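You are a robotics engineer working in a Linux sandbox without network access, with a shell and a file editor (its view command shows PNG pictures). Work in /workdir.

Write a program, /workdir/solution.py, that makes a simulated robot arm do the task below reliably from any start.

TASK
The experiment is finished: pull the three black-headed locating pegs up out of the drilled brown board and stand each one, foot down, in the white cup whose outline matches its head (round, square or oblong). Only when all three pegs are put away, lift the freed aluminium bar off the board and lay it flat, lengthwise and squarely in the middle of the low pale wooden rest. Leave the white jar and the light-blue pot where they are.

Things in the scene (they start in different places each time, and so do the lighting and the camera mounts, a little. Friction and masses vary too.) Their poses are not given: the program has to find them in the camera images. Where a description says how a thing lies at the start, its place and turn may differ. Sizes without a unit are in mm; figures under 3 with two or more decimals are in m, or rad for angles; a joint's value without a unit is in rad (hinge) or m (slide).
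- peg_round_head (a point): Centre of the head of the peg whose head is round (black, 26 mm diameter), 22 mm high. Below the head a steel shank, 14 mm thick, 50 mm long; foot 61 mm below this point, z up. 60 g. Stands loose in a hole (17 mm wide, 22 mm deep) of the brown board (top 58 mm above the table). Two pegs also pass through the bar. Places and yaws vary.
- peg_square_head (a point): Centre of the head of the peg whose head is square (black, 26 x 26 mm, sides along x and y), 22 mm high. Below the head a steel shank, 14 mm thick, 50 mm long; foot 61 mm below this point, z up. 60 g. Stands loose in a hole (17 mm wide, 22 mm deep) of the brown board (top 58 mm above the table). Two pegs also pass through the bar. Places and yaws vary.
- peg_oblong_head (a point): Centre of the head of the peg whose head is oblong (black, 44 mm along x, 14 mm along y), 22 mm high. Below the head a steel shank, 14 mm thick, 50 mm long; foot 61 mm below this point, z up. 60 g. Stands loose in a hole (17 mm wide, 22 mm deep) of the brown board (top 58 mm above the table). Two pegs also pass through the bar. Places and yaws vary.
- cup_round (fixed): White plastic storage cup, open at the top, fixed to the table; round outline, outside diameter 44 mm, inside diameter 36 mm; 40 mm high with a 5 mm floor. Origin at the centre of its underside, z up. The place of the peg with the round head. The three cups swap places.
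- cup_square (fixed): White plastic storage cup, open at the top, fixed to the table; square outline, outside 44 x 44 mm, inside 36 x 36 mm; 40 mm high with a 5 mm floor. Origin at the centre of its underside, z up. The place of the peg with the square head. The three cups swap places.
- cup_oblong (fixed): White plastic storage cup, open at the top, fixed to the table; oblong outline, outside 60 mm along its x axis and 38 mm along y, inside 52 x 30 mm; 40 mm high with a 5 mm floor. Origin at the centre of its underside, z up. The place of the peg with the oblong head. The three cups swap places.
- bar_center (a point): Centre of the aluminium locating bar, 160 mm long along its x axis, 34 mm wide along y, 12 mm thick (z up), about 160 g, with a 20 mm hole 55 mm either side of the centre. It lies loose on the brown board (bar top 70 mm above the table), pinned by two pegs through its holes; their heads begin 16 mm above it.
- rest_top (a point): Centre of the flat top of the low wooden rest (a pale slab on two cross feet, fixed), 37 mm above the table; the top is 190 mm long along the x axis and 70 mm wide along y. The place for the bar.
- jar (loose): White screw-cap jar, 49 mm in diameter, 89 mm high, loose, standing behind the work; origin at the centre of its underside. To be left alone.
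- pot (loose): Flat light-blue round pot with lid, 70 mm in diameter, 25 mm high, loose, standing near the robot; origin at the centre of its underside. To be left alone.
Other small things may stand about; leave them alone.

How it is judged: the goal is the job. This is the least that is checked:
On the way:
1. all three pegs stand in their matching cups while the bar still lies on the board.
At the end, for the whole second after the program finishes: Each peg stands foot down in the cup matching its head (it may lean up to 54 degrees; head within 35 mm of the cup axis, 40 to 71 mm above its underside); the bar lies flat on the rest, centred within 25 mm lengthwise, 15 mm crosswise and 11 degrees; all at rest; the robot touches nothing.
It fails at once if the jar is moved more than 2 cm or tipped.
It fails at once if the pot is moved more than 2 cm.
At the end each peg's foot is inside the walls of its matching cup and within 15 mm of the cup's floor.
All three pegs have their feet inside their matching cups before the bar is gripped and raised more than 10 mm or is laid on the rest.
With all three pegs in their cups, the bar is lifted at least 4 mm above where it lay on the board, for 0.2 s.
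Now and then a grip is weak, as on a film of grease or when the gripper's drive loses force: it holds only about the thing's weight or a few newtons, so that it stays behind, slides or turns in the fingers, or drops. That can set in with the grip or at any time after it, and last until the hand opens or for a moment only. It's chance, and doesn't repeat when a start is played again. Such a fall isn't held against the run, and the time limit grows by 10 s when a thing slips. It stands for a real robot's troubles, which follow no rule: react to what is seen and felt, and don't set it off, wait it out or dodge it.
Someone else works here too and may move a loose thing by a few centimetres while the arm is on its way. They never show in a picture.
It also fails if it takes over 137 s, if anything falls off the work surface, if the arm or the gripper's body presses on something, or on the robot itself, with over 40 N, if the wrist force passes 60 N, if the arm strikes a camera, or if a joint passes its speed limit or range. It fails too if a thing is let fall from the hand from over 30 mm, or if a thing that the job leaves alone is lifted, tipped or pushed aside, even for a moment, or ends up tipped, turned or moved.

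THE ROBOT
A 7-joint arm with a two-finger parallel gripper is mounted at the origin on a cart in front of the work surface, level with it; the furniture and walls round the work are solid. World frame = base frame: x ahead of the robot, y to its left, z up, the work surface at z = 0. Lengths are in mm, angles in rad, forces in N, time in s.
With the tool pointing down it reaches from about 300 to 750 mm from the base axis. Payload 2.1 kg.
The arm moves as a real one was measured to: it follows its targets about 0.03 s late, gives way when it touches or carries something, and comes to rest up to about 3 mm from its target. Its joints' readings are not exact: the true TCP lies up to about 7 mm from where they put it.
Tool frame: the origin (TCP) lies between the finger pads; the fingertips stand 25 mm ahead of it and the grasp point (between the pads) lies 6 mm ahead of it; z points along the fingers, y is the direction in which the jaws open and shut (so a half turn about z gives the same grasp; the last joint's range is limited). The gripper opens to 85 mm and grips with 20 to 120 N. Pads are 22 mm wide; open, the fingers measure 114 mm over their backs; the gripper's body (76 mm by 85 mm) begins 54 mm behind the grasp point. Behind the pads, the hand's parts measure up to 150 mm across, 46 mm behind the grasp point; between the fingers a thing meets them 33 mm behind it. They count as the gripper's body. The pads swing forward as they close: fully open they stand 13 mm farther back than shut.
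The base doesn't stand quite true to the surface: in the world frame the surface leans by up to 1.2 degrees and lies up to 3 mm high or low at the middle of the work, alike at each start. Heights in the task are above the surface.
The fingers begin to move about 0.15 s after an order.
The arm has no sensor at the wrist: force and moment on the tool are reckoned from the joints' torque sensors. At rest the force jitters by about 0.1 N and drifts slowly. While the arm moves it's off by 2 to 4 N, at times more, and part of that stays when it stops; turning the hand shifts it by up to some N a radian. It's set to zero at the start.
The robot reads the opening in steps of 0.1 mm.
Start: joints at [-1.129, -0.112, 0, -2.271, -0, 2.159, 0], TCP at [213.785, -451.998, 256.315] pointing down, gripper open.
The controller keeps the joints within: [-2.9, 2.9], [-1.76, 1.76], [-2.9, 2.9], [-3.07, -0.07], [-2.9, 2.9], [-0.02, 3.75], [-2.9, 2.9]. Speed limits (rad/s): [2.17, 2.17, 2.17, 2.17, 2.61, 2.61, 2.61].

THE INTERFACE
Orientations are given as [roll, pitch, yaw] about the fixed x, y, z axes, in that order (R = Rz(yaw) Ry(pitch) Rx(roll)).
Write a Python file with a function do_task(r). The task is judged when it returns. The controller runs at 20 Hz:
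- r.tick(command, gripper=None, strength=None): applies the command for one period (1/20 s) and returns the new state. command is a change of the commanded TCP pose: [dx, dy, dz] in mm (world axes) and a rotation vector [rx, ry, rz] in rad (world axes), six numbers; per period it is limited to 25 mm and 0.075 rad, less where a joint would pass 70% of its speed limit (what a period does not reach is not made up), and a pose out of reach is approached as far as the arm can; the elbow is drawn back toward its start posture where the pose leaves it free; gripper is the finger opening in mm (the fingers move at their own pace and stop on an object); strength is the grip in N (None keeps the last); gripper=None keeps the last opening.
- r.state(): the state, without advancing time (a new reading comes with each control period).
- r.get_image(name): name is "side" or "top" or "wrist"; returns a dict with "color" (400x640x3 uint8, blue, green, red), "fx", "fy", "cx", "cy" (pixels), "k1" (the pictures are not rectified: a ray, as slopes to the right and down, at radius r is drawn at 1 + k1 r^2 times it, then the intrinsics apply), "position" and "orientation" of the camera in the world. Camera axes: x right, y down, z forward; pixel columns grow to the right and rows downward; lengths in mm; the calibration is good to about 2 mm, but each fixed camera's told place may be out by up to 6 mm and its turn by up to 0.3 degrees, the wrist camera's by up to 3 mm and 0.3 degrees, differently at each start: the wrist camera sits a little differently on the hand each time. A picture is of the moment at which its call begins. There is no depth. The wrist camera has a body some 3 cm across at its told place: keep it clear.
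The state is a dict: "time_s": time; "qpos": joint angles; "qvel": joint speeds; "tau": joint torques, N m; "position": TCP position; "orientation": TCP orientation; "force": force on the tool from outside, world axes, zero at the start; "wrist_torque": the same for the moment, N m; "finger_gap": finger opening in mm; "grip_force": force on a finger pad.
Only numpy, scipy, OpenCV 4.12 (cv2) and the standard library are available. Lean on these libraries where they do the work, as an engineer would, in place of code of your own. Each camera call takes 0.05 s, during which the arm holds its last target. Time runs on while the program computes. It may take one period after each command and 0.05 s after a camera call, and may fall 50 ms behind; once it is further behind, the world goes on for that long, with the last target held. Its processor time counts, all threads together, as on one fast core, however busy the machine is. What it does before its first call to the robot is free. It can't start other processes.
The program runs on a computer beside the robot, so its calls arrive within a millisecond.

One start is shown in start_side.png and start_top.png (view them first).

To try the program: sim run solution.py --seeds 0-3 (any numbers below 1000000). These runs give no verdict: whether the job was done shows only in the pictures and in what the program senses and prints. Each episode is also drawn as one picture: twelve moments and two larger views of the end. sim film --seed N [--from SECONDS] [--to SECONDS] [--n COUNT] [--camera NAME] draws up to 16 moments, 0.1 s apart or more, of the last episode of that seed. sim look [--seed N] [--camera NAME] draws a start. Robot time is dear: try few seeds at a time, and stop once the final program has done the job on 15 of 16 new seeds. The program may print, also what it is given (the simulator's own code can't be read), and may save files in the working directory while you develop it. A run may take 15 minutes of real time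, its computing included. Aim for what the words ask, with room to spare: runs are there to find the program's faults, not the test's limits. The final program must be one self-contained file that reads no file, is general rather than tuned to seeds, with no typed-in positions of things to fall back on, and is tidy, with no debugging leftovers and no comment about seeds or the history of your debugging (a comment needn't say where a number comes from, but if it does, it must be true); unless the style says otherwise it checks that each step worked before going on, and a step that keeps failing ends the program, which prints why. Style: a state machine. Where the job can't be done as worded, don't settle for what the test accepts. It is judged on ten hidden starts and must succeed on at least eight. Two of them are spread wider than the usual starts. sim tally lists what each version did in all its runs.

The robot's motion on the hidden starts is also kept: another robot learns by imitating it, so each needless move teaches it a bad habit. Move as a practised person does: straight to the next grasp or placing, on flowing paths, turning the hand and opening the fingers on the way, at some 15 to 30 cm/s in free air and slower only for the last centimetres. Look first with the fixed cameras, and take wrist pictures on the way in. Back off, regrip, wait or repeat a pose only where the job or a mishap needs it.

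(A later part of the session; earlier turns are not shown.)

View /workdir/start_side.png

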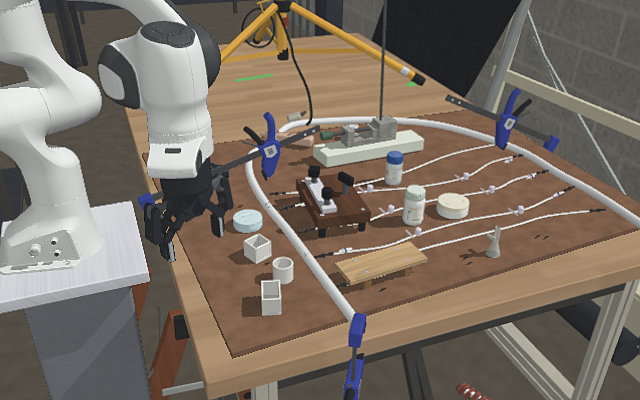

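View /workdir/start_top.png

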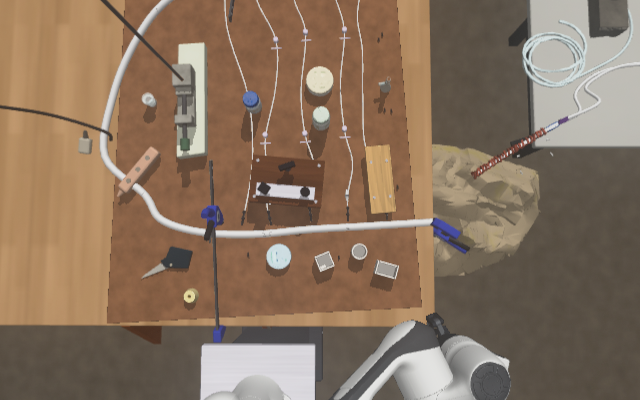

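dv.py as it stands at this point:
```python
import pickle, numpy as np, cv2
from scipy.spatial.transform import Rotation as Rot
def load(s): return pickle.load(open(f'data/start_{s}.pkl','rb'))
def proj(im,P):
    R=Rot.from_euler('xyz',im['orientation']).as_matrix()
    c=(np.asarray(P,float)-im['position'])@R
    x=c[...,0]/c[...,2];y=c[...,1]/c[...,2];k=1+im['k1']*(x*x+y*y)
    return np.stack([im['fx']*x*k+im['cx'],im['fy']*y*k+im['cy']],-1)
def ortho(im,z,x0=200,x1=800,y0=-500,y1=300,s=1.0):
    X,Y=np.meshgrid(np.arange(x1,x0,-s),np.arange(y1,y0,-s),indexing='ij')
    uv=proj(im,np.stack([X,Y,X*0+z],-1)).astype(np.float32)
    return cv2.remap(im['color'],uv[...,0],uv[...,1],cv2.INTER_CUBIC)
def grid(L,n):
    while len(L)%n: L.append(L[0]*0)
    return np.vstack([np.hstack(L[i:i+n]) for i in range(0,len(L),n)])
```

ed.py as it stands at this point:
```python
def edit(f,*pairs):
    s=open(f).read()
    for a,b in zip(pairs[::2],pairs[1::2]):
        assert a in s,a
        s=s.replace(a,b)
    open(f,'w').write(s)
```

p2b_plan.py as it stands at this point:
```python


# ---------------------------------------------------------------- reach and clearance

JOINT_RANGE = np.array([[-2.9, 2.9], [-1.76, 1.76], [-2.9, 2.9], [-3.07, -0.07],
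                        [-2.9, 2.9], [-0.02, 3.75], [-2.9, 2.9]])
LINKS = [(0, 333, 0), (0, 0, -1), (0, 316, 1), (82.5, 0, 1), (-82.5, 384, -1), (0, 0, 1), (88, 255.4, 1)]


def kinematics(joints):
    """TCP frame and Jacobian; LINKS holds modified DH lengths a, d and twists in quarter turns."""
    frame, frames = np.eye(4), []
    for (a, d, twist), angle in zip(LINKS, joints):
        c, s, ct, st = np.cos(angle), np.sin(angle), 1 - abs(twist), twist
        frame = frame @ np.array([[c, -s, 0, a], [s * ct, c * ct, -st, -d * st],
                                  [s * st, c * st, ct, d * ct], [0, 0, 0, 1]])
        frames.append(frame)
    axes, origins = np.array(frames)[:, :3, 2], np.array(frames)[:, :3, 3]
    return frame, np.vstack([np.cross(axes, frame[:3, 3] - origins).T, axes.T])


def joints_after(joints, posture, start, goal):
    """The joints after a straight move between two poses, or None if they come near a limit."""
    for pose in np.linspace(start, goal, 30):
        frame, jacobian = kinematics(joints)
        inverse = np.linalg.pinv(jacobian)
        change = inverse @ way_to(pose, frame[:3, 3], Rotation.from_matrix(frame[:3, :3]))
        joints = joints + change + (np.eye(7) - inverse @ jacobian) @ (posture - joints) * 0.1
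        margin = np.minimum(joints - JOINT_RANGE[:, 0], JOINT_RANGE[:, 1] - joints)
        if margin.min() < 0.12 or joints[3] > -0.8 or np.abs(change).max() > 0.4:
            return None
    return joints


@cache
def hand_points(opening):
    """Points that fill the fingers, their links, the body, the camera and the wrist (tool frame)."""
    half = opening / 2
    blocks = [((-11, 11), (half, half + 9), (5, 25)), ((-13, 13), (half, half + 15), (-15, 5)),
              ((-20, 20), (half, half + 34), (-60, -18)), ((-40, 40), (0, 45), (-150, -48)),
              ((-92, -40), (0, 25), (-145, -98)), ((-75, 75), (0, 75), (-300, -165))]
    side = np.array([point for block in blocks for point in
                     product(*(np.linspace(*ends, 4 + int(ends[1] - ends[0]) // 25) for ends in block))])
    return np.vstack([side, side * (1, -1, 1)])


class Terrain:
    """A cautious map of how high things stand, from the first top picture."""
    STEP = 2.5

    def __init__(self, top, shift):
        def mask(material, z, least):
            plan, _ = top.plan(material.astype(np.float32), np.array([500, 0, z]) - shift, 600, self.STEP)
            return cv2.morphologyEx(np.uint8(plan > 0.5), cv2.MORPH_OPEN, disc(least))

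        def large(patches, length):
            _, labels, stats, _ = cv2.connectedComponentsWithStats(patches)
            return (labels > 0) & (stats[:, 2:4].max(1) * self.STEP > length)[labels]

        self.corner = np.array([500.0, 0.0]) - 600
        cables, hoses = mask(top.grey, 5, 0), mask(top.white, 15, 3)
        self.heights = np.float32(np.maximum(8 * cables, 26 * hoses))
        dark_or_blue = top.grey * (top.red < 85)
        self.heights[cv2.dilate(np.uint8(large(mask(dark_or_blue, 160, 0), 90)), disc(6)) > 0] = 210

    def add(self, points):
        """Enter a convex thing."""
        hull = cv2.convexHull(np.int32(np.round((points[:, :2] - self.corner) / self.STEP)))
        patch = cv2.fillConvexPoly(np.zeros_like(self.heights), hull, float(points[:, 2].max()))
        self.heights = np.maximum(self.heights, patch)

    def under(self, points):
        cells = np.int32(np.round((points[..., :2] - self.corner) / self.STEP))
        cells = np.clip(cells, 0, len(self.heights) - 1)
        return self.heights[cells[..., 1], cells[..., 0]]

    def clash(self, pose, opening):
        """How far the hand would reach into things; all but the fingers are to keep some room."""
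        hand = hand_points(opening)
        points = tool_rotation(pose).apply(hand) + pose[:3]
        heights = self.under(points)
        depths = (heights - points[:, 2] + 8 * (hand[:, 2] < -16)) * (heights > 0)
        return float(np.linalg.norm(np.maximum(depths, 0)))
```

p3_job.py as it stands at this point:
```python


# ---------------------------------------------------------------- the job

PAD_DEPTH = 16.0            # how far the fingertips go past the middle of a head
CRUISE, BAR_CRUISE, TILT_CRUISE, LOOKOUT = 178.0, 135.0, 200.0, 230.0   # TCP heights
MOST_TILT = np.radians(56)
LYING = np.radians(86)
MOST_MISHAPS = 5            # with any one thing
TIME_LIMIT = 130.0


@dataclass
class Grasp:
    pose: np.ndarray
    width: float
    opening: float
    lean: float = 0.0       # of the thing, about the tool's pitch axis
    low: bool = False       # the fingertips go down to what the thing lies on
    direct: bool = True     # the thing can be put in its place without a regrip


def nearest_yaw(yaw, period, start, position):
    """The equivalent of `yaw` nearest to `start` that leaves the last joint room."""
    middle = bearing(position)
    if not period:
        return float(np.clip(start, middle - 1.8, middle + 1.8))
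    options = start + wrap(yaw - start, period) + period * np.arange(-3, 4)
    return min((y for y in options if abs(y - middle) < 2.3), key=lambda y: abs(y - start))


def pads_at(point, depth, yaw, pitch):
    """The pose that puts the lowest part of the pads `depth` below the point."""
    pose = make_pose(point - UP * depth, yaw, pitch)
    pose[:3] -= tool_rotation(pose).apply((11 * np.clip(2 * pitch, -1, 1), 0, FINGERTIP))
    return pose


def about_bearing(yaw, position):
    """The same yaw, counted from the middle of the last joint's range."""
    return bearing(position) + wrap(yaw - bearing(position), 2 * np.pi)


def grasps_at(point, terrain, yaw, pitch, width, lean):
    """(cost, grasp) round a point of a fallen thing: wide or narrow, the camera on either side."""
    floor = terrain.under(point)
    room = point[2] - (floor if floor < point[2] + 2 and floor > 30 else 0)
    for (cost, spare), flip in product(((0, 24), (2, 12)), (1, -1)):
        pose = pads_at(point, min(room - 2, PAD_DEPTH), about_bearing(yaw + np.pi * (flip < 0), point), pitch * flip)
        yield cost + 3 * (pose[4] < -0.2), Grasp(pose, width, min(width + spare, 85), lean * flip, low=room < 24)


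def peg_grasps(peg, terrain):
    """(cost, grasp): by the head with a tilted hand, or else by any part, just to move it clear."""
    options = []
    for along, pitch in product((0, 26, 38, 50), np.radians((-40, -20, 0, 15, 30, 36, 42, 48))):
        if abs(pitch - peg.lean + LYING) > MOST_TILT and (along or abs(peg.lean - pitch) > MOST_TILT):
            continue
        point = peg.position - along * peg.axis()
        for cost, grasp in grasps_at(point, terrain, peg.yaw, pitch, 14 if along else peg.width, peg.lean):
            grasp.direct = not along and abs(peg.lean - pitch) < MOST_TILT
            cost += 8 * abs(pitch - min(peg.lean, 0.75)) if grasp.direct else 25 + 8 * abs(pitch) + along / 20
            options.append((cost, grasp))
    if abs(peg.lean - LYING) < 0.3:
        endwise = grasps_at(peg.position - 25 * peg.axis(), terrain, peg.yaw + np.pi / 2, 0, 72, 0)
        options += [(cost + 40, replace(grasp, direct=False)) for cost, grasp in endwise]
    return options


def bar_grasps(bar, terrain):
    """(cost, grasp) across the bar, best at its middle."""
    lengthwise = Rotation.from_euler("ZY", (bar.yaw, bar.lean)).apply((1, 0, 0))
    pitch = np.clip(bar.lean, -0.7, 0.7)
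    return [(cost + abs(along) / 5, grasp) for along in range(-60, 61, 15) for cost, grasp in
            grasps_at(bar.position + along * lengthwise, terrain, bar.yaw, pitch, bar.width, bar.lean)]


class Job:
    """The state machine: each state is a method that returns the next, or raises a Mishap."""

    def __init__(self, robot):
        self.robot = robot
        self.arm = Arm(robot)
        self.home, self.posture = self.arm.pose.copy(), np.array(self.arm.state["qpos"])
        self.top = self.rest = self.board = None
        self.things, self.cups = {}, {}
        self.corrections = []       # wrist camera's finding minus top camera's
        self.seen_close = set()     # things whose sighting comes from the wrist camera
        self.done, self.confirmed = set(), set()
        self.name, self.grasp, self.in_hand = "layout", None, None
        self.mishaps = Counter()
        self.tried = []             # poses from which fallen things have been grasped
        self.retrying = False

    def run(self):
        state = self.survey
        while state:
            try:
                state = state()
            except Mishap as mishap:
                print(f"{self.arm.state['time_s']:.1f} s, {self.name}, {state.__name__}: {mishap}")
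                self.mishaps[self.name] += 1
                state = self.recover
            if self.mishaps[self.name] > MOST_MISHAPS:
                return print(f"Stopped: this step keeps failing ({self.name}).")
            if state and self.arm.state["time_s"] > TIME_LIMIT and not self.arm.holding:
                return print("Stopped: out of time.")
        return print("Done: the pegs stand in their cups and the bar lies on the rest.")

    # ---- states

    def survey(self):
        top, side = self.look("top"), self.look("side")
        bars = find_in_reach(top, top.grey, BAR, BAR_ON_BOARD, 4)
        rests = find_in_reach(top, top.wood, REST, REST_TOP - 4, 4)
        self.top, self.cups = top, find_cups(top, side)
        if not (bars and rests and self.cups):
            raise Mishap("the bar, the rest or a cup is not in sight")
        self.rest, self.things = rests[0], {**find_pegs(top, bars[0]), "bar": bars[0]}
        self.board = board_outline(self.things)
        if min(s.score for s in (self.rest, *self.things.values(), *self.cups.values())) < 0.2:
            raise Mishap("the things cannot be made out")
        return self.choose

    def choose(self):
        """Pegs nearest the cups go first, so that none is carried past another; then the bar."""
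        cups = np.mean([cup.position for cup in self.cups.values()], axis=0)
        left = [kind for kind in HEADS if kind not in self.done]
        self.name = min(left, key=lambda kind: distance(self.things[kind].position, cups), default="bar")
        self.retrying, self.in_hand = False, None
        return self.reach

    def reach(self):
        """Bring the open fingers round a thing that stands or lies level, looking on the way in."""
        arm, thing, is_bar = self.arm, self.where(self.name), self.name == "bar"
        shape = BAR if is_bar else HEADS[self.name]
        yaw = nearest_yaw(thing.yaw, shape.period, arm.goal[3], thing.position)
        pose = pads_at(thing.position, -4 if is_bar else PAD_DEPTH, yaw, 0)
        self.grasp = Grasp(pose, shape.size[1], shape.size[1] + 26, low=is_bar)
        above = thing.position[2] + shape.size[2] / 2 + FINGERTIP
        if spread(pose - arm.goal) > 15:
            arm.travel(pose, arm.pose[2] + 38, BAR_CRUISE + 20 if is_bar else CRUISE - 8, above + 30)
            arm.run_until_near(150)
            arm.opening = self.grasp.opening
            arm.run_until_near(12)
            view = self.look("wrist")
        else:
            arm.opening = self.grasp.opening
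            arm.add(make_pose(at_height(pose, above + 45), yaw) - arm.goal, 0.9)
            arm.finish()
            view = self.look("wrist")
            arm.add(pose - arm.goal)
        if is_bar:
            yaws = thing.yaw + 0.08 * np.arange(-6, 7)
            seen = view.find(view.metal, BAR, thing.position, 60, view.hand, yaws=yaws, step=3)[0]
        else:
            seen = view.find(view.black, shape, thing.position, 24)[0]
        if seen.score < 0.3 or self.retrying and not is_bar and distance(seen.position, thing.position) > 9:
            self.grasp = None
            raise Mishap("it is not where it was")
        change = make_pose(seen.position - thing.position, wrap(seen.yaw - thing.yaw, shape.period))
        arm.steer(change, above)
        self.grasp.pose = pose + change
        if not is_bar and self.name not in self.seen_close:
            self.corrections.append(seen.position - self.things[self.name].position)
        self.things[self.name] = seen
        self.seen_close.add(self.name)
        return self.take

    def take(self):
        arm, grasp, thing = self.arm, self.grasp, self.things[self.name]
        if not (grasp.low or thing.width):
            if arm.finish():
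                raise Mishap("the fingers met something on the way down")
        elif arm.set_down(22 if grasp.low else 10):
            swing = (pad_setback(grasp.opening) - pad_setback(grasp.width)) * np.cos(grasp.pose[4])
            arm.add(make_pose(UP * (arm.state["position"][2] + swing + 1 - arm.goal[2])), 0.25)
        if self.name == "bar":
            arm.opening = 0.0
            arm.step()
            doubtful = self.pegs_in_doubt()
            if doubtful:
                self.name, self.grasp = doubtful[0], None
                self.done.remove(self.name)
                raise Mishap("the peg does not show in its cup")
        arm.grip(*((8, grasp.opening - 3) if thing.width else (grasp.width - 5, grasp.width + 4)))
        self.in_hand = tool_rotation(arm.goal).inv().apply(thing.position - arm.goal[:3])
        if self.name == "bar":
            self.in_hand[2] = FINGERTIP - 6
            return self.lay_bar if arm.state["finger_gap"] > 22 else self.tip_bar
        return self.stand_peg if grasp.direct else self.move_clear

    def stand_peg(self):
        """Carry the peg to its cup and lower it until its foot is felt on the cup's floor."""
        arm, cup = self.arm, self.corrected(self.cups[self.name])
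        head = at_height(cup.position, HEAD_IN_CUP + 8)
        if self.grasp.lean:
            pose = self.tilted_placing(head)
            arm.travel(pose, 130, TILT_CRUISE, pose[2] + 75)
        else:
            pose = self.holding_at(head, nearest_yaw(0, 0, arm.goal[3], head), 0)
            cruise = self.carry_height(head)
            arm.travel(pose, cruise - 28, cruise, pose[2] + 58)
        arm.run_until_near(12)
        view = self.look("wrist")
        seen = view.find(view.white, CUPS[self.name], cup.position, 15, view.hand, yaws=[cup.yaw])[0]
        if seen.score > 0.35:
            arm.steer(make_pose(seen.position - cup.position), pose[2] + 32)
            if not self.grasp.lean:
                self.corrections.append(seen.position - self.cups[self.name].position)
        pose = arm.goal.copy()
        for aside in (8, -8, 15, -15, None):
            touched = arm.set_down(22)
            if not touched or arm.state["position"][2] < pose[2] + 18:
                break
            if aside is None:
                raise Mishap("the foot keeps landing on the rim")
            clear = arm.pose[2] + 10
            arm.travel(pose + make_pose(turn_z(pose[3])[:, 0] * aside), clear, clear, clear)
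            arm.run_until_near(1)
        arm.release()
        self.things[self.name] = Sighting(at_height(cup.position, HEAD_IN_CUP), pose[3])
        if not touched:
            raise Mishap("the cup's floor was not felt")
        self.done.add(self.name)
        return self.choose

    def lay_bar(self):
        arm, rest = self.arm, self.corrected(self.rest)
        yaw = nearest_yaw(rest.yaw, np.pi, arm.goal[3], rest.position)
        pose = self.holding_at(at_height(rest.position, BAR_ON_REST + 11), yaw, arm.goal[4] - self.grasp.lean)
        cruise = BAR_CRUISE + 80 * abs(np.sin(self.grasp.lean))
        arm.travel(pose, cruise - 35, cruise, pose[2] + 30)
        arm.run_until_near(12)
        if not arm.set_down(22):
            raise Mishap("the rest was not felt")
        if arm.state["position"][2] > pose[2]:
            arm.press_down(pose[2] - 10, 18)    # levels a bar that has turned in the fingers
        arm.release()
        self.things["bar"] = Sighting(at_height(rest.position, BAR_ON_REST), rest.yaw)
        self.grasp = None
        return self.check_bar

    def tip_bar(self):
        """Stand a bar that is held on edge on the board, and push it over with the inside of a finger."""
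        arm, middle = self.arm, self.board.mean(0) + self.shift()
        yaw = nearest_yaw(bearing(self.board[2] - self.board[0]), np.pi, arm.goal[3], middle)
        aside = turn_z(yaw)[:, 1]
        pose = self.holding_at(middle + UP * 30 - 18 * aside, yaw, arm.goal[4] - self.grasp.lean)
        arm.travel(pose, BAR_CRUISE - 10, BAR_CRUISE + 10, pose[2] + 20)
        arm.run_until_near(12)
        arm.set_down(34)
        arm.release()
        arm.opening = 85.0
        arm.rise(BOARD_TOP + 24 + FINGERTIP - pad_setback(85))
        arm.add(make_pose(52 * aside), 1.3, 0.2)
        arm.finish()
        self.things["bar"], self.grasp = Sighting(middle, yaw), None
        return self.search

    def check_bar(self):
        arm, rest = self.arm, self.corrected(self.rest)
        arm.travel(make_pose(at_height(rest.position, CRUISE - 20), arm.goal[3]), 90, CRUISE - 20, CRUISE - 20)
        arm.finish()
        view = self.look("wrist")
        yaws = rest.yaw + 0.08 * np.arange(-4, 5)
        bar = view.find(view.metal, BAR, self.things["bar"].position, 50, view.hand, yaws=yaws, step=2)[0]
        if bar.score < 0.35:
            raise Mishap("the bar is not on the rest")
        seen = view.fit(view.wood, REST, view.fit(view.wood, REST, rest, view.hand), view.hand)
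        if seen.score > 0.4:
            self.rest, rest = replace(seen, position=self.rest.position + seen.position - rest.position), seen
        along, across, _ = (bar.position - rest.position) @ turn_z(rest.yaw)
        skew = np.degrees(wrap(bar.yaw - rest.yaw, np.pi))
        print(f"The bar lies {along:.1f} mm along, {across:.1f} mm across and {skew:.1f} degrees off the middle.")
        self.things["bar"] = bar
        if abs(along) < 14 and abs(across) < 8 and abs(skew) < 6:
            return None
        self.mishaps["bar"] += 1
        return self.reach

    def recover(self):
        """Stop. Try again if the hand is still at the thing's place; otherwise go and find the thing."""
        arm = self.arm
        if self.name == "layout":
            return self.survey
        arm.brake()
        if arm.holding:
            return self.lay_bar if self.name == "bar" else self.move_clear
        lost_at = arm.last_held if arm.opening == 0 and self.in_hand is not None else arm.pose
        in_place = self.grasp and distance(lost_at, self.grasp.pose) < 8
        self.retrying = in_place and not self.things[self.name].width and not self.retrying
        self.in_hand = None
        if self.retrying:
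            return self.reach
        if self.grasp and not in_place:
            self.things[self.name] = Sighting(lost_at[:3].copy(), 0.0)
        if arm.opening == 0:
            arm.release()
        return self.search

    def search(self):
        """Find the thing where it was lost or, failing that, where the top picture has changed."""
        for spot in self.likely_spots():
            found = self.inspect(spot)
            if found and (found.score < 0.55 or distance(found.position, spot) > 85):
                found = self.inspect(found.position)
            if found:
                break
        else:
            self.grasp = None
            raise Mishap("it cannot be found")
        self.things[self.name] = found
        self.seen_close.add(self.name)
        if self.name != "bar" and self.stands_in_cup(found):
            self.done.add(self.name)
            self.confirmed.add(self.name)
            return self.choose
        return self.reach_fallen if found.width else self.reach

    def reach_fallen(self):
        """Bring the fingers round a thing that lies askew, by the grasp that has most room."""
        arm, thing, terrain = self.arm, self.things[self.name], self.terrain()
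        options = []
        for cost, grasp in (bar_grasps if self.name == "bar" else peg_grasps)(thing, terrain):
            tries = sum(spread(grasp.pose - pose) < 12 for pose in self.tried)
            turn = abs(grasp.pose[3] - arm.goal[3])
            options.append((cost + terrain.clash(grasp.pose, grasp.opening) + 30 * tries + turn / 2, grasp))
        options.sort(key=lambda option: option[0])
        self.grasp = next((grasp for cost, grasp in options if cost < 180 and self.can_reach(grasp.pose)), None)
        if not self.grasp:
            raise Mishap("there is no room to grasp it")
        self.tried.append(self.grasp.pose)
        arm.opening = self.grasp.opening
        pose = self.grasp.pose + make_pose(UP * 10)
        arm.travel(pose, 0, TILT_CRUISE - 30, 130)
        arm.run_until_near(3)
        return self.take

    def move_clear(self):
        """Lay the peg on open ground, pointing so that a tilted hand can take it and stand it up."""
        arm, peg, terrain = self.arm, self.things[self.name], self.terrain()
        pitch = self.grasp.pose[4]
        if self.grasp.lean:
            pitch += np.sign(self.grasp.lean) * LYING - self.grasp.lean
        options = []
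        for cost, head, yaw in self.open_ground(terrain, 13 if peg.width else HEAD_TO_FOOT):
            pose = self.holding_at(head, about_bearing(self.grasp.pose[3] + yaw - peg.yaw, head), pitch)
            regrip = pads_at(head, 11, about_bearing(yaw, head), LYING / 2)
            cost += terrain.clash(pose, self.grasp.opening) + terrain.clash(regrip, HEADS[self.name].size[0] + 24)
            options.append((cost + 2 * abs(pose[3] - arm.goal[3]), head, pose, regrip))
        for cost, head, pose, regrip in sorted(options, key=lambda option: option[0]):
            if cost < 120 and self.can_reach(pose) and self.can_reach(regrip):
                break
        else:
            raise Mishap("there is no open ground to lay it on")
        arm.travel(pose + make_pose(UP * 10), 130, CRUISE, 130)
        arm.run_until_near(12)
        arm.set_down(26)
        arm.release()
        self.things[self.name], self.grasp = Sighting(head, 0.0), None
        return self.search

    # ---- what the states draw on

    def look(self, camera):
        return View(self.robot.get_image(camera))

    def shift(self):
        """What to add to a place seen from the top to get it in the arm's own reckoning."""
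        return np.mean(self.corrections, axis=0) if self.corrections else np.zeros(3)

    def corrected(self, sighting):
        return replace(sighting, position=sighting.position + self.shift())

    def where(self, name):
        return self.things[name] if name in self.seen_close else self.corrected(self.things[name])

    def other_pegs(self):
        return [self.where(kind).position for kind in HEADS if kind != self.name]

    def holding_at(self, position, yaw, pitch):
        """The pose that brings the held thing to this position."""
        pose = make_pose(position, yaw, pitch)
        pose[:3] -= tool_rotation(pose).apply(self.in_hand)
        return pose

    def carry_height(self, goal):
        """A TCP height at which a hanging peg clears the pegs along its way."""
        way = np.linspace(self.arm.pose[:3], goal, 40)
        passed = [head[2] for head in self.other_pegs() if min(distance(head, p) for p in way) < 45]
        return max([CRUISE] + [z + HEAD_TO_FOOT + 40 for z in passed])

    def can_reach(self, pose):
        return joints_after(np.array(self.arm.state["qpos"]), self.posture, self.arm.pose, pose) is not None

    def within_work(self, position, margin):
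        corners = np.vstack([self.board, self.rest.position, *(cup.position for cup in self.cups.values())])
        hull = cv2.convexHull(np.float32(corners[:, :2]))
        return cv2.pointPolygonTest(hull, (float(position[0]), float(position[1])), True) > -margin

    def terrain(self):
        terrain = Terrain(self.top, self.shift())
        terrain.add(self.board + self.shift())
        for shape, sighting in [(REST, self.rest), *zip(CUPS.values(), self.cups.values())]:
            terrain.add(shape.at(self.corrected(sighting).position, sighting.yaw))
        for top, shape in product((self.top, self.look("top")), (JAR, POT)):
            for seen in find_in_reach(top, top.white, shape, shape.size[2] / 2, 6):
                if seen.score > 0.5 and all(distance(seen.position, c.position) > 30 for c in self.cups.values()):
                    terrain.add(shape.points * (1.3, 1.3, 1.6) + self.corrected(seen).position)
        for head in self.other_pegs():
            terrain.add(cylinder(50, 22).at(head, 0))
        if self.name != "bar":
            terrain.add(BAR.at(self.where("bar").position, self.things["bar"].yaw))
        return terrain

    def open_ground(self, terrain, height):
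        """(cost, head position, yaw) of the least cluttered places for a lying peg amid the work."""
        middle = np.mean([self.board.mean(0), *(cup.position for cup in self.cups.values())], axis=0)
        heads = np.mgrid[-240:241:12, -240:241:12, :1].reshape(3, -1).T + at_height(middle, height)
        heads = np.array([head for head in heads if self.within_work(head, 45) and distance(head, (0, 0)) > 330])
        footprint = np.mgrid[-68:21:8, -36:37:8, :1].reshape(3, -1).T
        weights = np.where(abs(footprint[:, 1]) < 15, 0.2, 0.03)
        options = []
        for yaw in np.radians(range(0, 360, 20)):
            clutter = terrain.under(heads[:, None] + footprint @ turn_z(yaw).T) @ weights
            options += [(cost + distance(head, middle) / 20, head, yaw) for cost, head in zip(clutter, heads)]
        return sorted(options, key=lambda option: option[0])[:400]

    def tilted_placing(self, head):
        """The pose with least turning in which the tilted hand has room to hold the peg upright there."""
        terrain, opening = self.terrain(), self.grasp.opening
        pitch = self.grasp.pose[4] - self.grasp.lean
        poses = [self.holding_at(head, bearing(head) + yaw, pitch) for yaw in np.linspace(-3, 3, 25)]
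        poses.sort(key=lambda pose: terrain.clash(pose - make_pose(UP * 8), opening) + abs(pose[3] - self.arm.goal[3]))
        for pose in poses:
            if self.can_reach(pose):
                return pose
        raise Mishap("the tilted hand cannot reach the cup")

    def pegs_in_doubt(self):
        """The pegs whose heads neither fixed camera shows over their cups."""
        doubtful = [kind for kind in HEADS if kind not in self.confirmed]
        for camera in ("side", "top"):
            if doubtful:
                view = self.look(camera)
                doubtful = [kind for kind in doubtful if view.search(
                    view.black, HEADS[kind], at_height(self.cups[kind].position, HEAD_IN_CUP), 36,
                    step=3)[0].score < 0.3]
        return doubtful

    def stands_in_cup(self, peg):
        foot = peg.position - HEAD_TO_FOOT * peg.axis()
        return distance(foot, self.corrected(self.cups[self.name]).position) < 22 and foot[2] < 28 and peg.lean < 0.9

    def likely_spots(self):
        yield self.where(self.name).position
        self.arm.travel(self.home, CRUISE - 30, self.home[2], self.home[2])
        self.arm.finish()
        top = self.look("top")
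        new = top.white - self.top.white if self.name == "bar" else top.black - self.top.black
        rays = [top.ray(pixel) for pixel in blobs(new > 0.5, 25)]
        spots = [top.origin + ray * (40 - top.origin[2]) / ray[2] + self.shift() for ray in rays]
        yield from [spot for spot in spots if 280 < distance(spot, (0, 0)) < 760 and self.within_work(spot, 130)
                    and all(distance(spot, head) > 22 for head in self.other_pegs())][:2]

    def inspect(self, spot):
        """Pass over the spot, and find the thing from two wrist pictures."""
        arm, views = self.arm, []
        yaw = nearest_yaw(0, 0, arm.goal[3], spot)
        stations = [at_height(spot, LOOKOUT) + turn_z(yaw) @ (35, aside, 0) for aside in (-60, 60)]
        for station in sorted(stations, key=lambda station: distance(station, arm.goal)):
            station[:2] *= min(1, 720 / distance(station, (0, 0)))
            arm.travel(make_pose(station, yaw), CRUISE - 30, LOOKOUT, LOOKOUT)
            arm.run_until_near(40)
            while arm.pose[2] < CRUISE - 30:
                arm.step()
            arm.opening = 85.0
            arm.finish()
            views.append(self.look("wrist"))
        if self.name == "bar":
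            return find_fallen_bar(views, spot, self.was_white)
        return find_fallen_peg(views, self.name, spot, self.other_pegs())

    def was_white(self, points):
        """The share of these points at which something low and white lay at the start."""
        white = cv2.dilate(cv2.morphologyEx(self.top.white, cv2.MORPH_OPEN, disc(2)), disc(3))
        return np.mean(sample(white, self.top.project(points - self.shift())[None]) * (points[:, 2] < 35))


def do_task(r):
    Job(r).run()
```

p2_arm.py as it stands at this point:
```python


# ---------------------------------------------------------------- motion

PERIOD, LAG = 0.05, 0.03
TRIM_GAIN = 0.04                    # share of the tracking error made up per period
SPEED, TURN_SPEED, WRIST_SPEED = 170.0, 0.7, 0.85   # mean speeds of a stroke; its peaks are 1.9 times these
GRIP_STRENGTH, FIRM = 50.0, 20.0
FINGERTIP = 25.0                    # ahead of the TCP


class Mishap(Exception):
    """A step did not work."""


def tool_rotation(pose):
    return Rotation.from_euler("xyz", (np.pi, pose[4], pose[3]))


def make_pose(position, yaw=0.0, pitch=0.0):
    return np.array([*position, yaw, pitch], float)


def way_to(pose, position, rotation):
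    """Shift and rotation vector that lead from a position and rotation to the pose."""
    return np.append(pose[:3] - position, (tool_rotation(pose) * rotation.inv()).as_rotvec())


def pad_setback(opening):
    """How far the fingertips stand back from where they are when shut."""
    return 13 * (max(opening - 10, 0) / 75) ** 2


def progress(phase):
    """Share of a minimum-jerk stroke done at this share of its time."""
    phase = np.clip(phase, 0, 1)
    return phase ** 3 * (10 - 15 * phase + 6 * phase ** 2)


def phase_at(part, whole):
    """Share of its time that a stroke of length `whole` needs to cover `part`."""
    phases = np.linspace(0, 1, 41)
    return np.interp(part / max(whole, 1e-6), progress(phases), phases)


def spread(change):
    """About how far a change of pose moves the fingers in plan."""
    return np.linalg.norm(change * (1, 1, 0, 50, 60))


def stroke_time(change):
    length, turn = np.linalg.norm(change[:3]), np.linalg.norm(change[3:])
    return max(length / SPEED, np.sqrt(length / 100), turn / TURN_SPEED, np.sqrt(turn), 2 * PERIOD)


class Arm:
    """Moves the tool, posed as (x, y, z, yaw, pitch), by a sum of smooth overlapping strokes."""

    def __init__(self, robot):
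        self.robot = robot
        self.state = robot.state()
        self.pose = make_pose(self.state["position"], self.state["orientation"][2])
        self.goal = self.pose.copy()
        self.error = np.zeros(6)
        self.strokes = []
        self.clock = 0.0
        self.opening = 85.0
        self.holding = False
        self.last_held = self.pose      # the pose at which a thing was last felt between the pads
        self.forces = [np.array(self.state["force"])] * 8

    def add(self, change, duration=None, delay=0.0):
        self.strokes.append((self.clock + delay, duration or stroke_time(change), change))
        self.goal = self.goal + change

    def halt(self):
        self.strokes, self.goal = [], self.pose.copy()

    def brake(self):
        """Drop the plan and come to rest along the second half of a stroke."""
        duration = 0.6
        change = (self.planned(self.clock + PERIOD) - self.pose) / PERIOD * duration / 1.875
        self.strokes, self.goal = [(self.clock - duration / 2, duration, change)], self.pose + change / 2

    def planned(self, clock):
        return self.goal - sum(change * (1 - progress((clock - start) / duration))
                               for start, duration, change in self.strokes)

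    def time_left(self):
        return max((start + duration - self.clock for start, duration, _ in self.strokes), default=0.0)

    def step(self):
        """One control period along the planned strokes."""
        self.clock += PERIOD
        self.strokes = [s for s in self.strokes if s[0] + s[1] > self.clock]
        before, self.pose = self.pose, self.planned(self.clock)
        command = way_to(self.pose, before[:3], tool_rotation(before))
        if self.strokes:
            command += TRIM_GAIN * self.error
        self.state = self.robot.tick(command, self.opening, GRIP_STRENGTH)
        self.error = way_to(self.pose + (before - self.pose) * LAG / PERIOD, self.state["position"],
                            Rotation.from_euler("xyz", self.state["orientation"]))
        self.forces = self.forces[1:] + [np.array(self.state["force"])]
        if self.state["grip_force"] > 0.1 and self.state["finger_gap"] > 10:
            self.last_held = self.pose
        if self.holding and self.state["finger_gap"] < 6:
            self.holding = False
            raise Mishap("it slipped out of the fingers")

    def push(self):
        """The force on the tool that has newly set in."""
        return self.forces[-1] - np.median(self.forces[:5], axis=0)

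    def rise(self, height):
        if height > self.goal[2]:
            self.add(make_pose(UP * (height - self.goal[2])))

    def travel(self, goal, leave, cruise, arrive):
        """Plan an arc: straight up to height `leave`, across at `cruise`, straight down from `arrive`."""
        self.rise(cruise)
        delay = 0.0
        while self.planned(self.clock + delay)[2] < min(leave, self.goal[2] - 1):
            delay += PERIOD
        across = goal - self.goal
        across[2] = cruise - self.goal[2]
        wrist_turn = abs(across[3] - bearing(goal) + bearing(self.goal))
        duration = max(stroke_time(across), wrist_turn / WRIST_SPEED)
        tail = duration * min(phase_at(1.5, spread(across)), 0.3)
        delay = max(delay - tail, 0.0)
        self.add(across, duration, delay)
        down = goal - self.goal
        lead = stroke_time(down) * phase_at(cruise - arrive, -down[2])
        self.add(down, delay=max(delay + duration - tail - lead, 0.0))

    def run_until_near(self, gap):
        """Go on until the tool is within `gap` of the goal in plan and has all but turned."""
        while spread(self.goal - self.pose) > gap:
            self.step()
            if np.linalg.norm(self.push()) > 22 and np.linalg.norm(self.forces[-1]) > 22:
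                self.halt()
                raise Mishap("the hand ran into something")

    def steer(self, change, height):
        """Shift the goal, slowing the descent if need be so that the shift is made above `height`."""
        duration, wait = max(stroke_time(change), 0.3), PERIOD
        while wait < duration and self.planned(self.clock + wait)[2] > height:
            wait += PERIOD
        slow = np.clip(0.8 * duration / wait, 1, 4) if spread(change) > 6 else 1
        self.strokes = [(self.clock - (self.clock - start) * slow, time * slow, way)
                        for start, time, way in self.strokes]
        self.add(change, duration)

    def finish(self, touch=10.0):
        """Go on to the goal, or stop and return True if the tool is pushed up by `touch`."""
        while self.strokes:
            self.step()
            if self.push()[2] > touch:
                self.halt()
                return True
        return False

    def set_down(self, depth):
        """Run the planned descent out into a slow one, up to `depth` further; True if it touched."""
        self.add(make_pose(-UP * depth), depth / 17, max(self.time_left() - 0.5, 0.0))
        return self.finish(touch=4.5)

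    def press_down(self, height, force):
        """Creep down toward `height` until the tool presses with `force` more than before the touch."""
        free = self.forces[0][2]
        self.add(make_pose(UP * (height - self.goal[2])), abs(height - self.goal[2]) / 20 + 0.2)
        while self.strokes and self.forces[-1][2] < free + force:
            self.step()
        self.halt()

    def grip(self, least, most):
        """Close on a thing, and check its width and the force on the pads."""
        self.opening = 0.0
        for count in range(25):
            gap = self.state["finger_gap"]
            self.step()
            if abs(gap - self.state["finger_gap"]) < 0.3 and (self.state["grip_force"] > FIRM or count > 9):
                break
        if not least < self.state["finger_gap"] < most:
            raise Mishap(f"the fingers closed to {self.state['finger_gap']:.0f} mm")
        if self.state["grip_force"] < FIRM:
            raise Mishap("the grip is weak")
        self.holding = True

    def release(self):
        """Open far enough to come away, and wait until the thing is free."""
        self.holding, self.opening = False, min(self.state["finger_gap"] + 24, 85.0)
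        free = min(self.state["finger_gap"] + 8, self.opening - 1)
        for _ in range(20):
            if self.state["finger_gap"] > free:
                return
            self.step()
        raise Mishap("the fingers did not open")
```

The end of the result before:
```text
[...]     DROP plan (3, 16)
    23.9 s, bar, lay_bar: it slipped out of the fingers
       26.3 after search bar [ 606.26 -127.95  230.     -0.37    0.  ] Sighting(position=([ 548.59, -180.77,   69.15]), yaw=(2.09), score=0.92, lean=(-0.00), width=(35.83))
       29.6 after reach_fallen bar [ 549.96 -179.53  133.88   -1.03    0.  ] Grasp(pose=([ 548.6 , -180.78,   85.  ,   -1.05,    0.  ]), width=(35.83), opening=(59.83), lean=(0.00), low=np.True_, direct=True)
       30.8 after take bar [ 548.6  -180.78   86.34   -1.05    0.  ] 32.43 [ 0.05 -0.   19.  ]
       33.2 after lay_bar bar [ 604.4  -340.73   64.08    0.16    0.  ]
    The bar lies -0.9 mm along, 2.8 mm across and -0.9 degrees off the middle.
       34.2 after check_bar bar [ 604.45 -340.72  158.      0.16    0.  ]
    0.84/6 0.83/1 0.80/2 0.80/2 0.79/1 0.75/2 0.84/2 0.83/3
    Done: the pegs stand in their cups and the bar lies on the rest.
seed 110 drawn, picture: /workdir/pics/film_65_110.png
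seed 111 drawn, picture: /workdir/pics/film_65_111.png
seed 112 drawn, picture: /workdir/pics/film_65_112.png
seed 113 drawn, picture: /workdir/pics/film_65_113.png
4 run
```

```bash
cd /workdir; cat > an2.py <<'E'
from dv import *
L=[]
for s,ks in ((105,(2,3,-2,-1)),(112,(0,1,4,5)),(110,(0,1,2,3))):
    T,I=pickle.load(open(f'data/run_{s}.pkl','rb'));W=[i[2] for i in I if i[0]=='wrist' and i[1]['position'][2]>220]
    L+=[W[k]['color'][:300,70:570] for k in ks]
cv2.imwrite('pics/a.png',grid(L,4))
E
python3 an2.py
```

View /workdir/pics/a.png

View /workdir/pics/film_61_106.png

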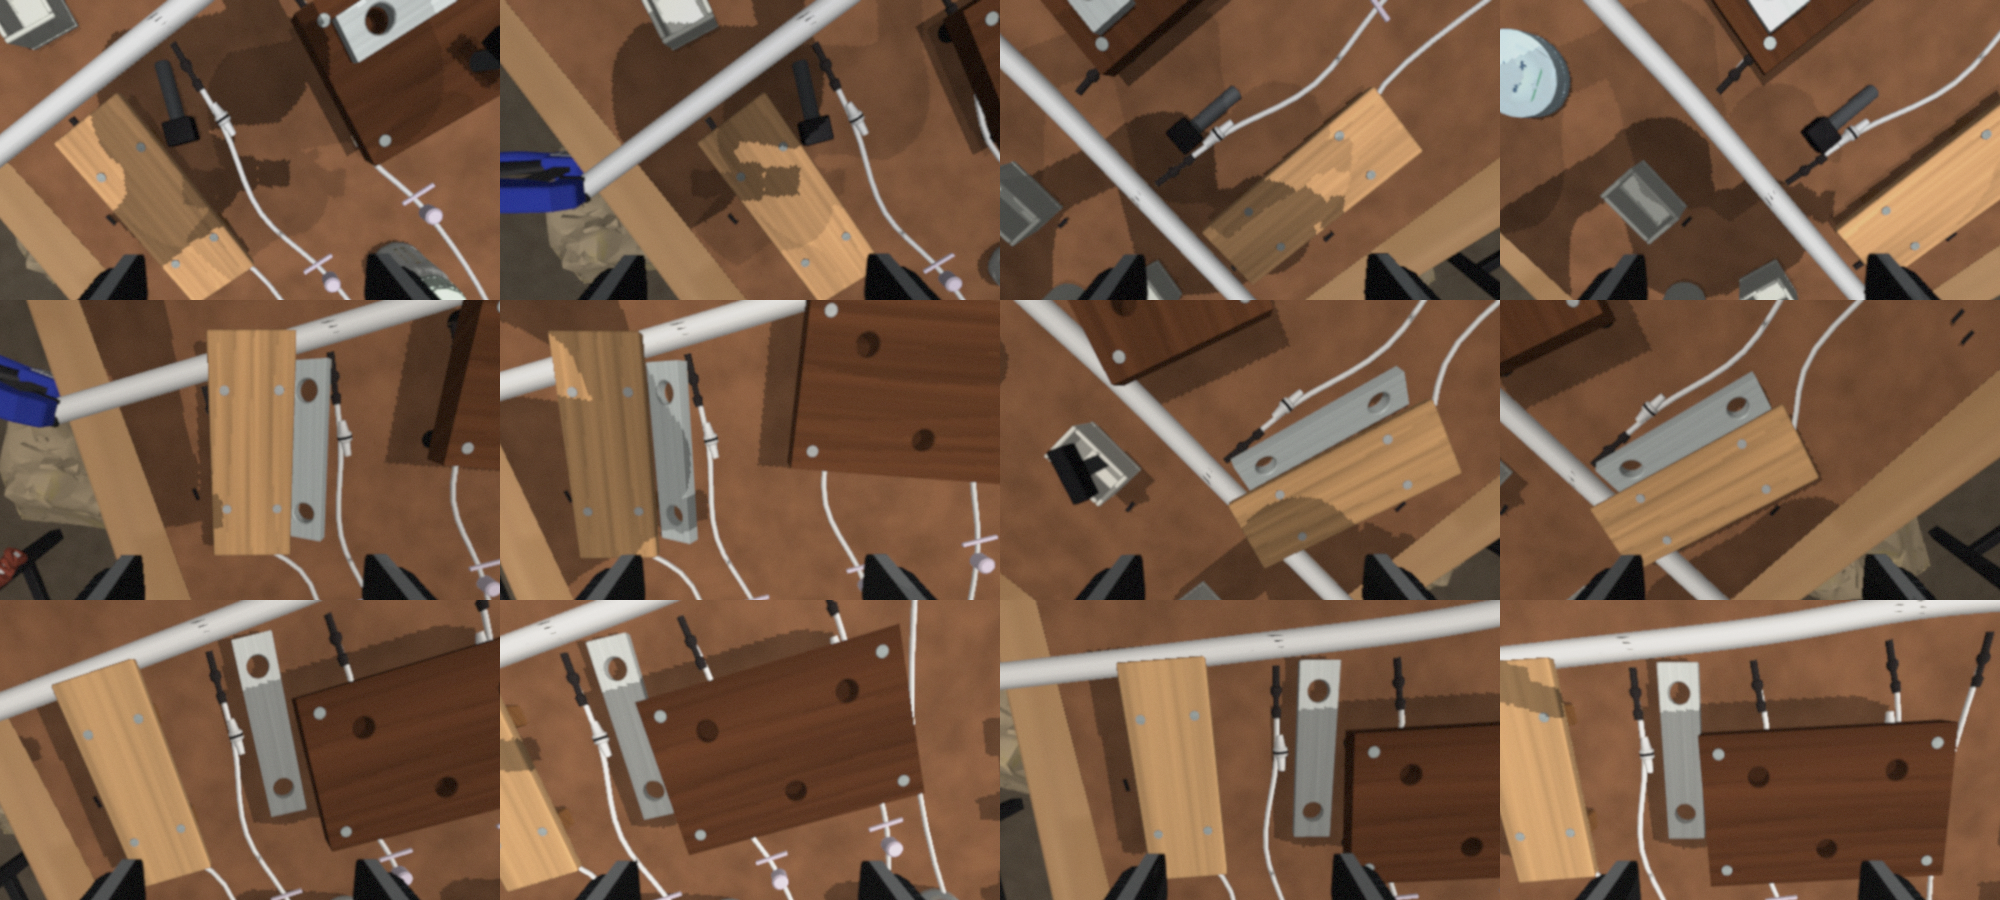

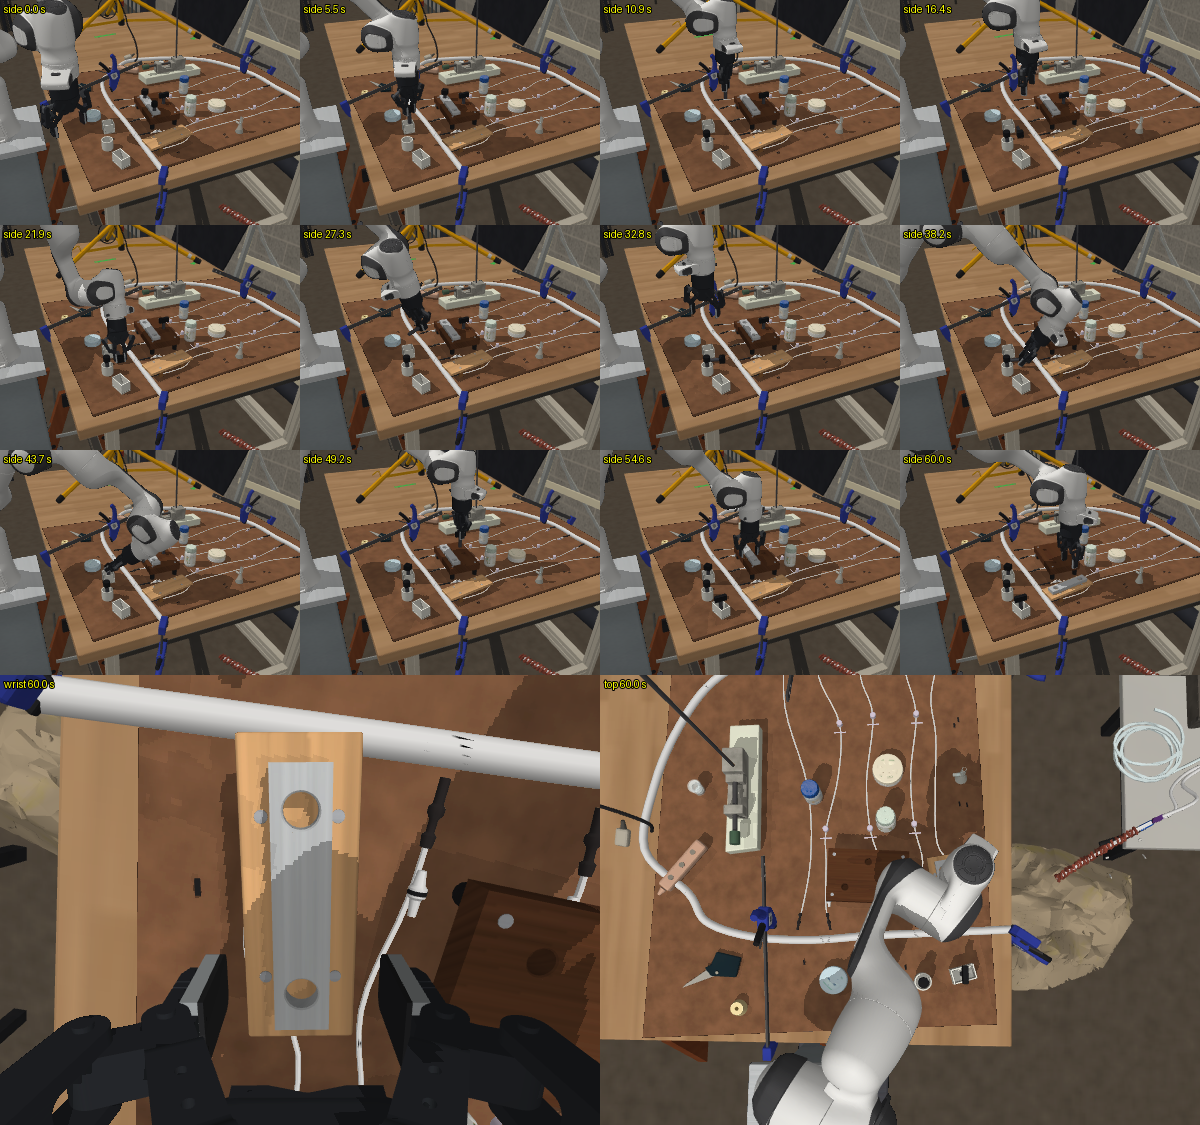

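```bash
cd /workdir; python3 - <<'E'
from ed import edit
edit('p2b_plan.py',"8 * cables","17 * cables")
edit('p3_job.py',"spread(grasp.pose - pose) < 12","distance(grasp.pose, pose) < 7","found.score < 0.55","found.score < 0.6","MOST_MISHAPS = 5","MOST_MISHAPS = 6",
'''        arm.travel(pose, 0, TILT_CRUISE - 30, 130)
''','''        arm.travel(pose + make_pose(UP * 35), 0, TILT_CRUISE - 30, 130)
        arm.add(pose - arm.goal, 1.2, max(arm.time_left() - 0.6, 0.0))
''',
'''        if arm.holding:
            return self.lay_bar''','''        if arm.holding and np.linalg.norm((arm.pose - self.grasp.pose)[:3]) < 40:
            arm.press_down(self.grasp.pose[2], 6, self.force_at_grip)    # it has snagged: put it back
            arm.release()
        if arm.holding:
            return self.lay_bar''',
"arm.press_down(pose[2] - 10, 18)","arm.press_down(pose[2] - 10, 18, arm.forces[0][2])",
"        self.in_hand = tool_rotation","        self.force_at_grip = arm.forces[-1][2]\n        self.in_hand = tool_rotation",
"        self.retrying = False\n","        self.retrying = False\n        self.force_at_grip = 0.0\n",
"(cost + abs(along) / 5, grasp) for along in range(-60, 61, 15) for cost, grasp in\n            grasps_at","(cost + abs(along) / 5, replace(grasp, low=True))\n            for along in range(-72, 73, 12) for cost, grasp in\n            grasps_at")
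edit('p2_arm.py',"height, force):","height, force, free):","        free = self.forces[0][2]\n","","with `force` more than before the touch","with `force` over the reading `free`")
E
cat > an3.py <<'E'
from dv import *
import sys
np.set_printoptions(precision=1,suppress=True,linewidth=170)
img=np.full((900,1800,3),255,np.uint8)
for i,s in enumerate(map(int,sys.argv[1:])):
    T,I=pickle.load(open(f'data/run_{s}.pkl','rb'))
    t=np.array([x[2]['time_s'] for x in T]);P=np.array([x[2]['position'] for x in T]);F=np.array([x[2]['force'] for x in T]);c=np.array([x[0] for x in T])
    push=np.array([F[k,2]-np.median(F[max(k-7,0):max(k-2,1),2]) for k in range(len(F))])
    m=(c[:,2]<-0.1)&(push>2.8)
    print(s,[(round(float(P[k,2])),round(float(c[k,2]*20)),round(float(push[k]),1)) for k in np.where(m)[0]])
    if i<3:
        v=np.linalg.norm(np.diff(P,axis=0),axis=1)/np.diff(t)
        for y,col in ((v*.8,(0,0,255)),(P[1:,2],(255,0,0)),(np.array([x[2]['finger_gap'] for x in T])[1:],(0,150,0))): cv2.polylines(img,[np.int32(np.stack([t[1:]*62,300*i+295-y],1))],False,col,1,16)
cv2.imwrite('pics/a.png',img)
E
python3 an3.py 8 9 10 11 107 111
```

View /workdir/pics/a.png

```text
8 [(74, -33, 10.7), (75, -32, 10.7), (169, -38, 3.0), (167, -67, 3.3), (74, -32, 19.1), (81, -30, 9.4), (66, -29, 5.8)]
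9 [(75, -33, 8.3), (75, -33, 5.1), (73, -33, 2.9), (71, -32, 2.9), (68, -28, 11.9), (81, -31, 17.6), (66, -28, 3.4), (66, -31, 3.5), (66, -33, 5.3)]
10 [(75, -33, 5.8), (166, -81, 3.0), (162, -109, 3.3), (156, -131, 3.4), (148, -145, 3.4), (74, -33, 6.1), (75, -32, 10.5), (154, -46, 2.9), (152, -75, 3.4), (148, -102, 3.0), (81, -31, 8.0), (66, -32, 5.4)]
11 [(81, -33, 10.9), (153, -139, 3.1), (167, -125, 2.8), (75, -32, 16.0), (75, -32, 4.0), (75, -33, 8.4), (81, -29, 3.0), (81, -27, 9.8), (66, -30, 3.2), (65, -32, 4.7)]
107 [(77, -29, 10.1), (75, -32, 5.6), (74, -33, 5.2), (81, -31, 17.5), (66, -32, 5.4)]
111 [(178, -29, 3.1), (176, -55, 4.0), (173, -84, 3.0), (75, -33, 4.4), (75, -34, 9.4), (68, -28, 4.3), (67, -25, 7.8), (75, -32, 16.8), (81, -30, 9.2), (133, -47, 3.0), (131, -76, 4.3), (128, -105, 4.2), (122, -128, 4.0), (115, -143, 3.1), (77, -98, 39.1), (77, -73, 4.6), (77, -50, 14.0), (77, -28, 19.6), (77, -11, 19.2), (60, -31, 30.1), (99, -4, 2.9), (98, -36, 3.3), (67, -32, 7.7)]
```

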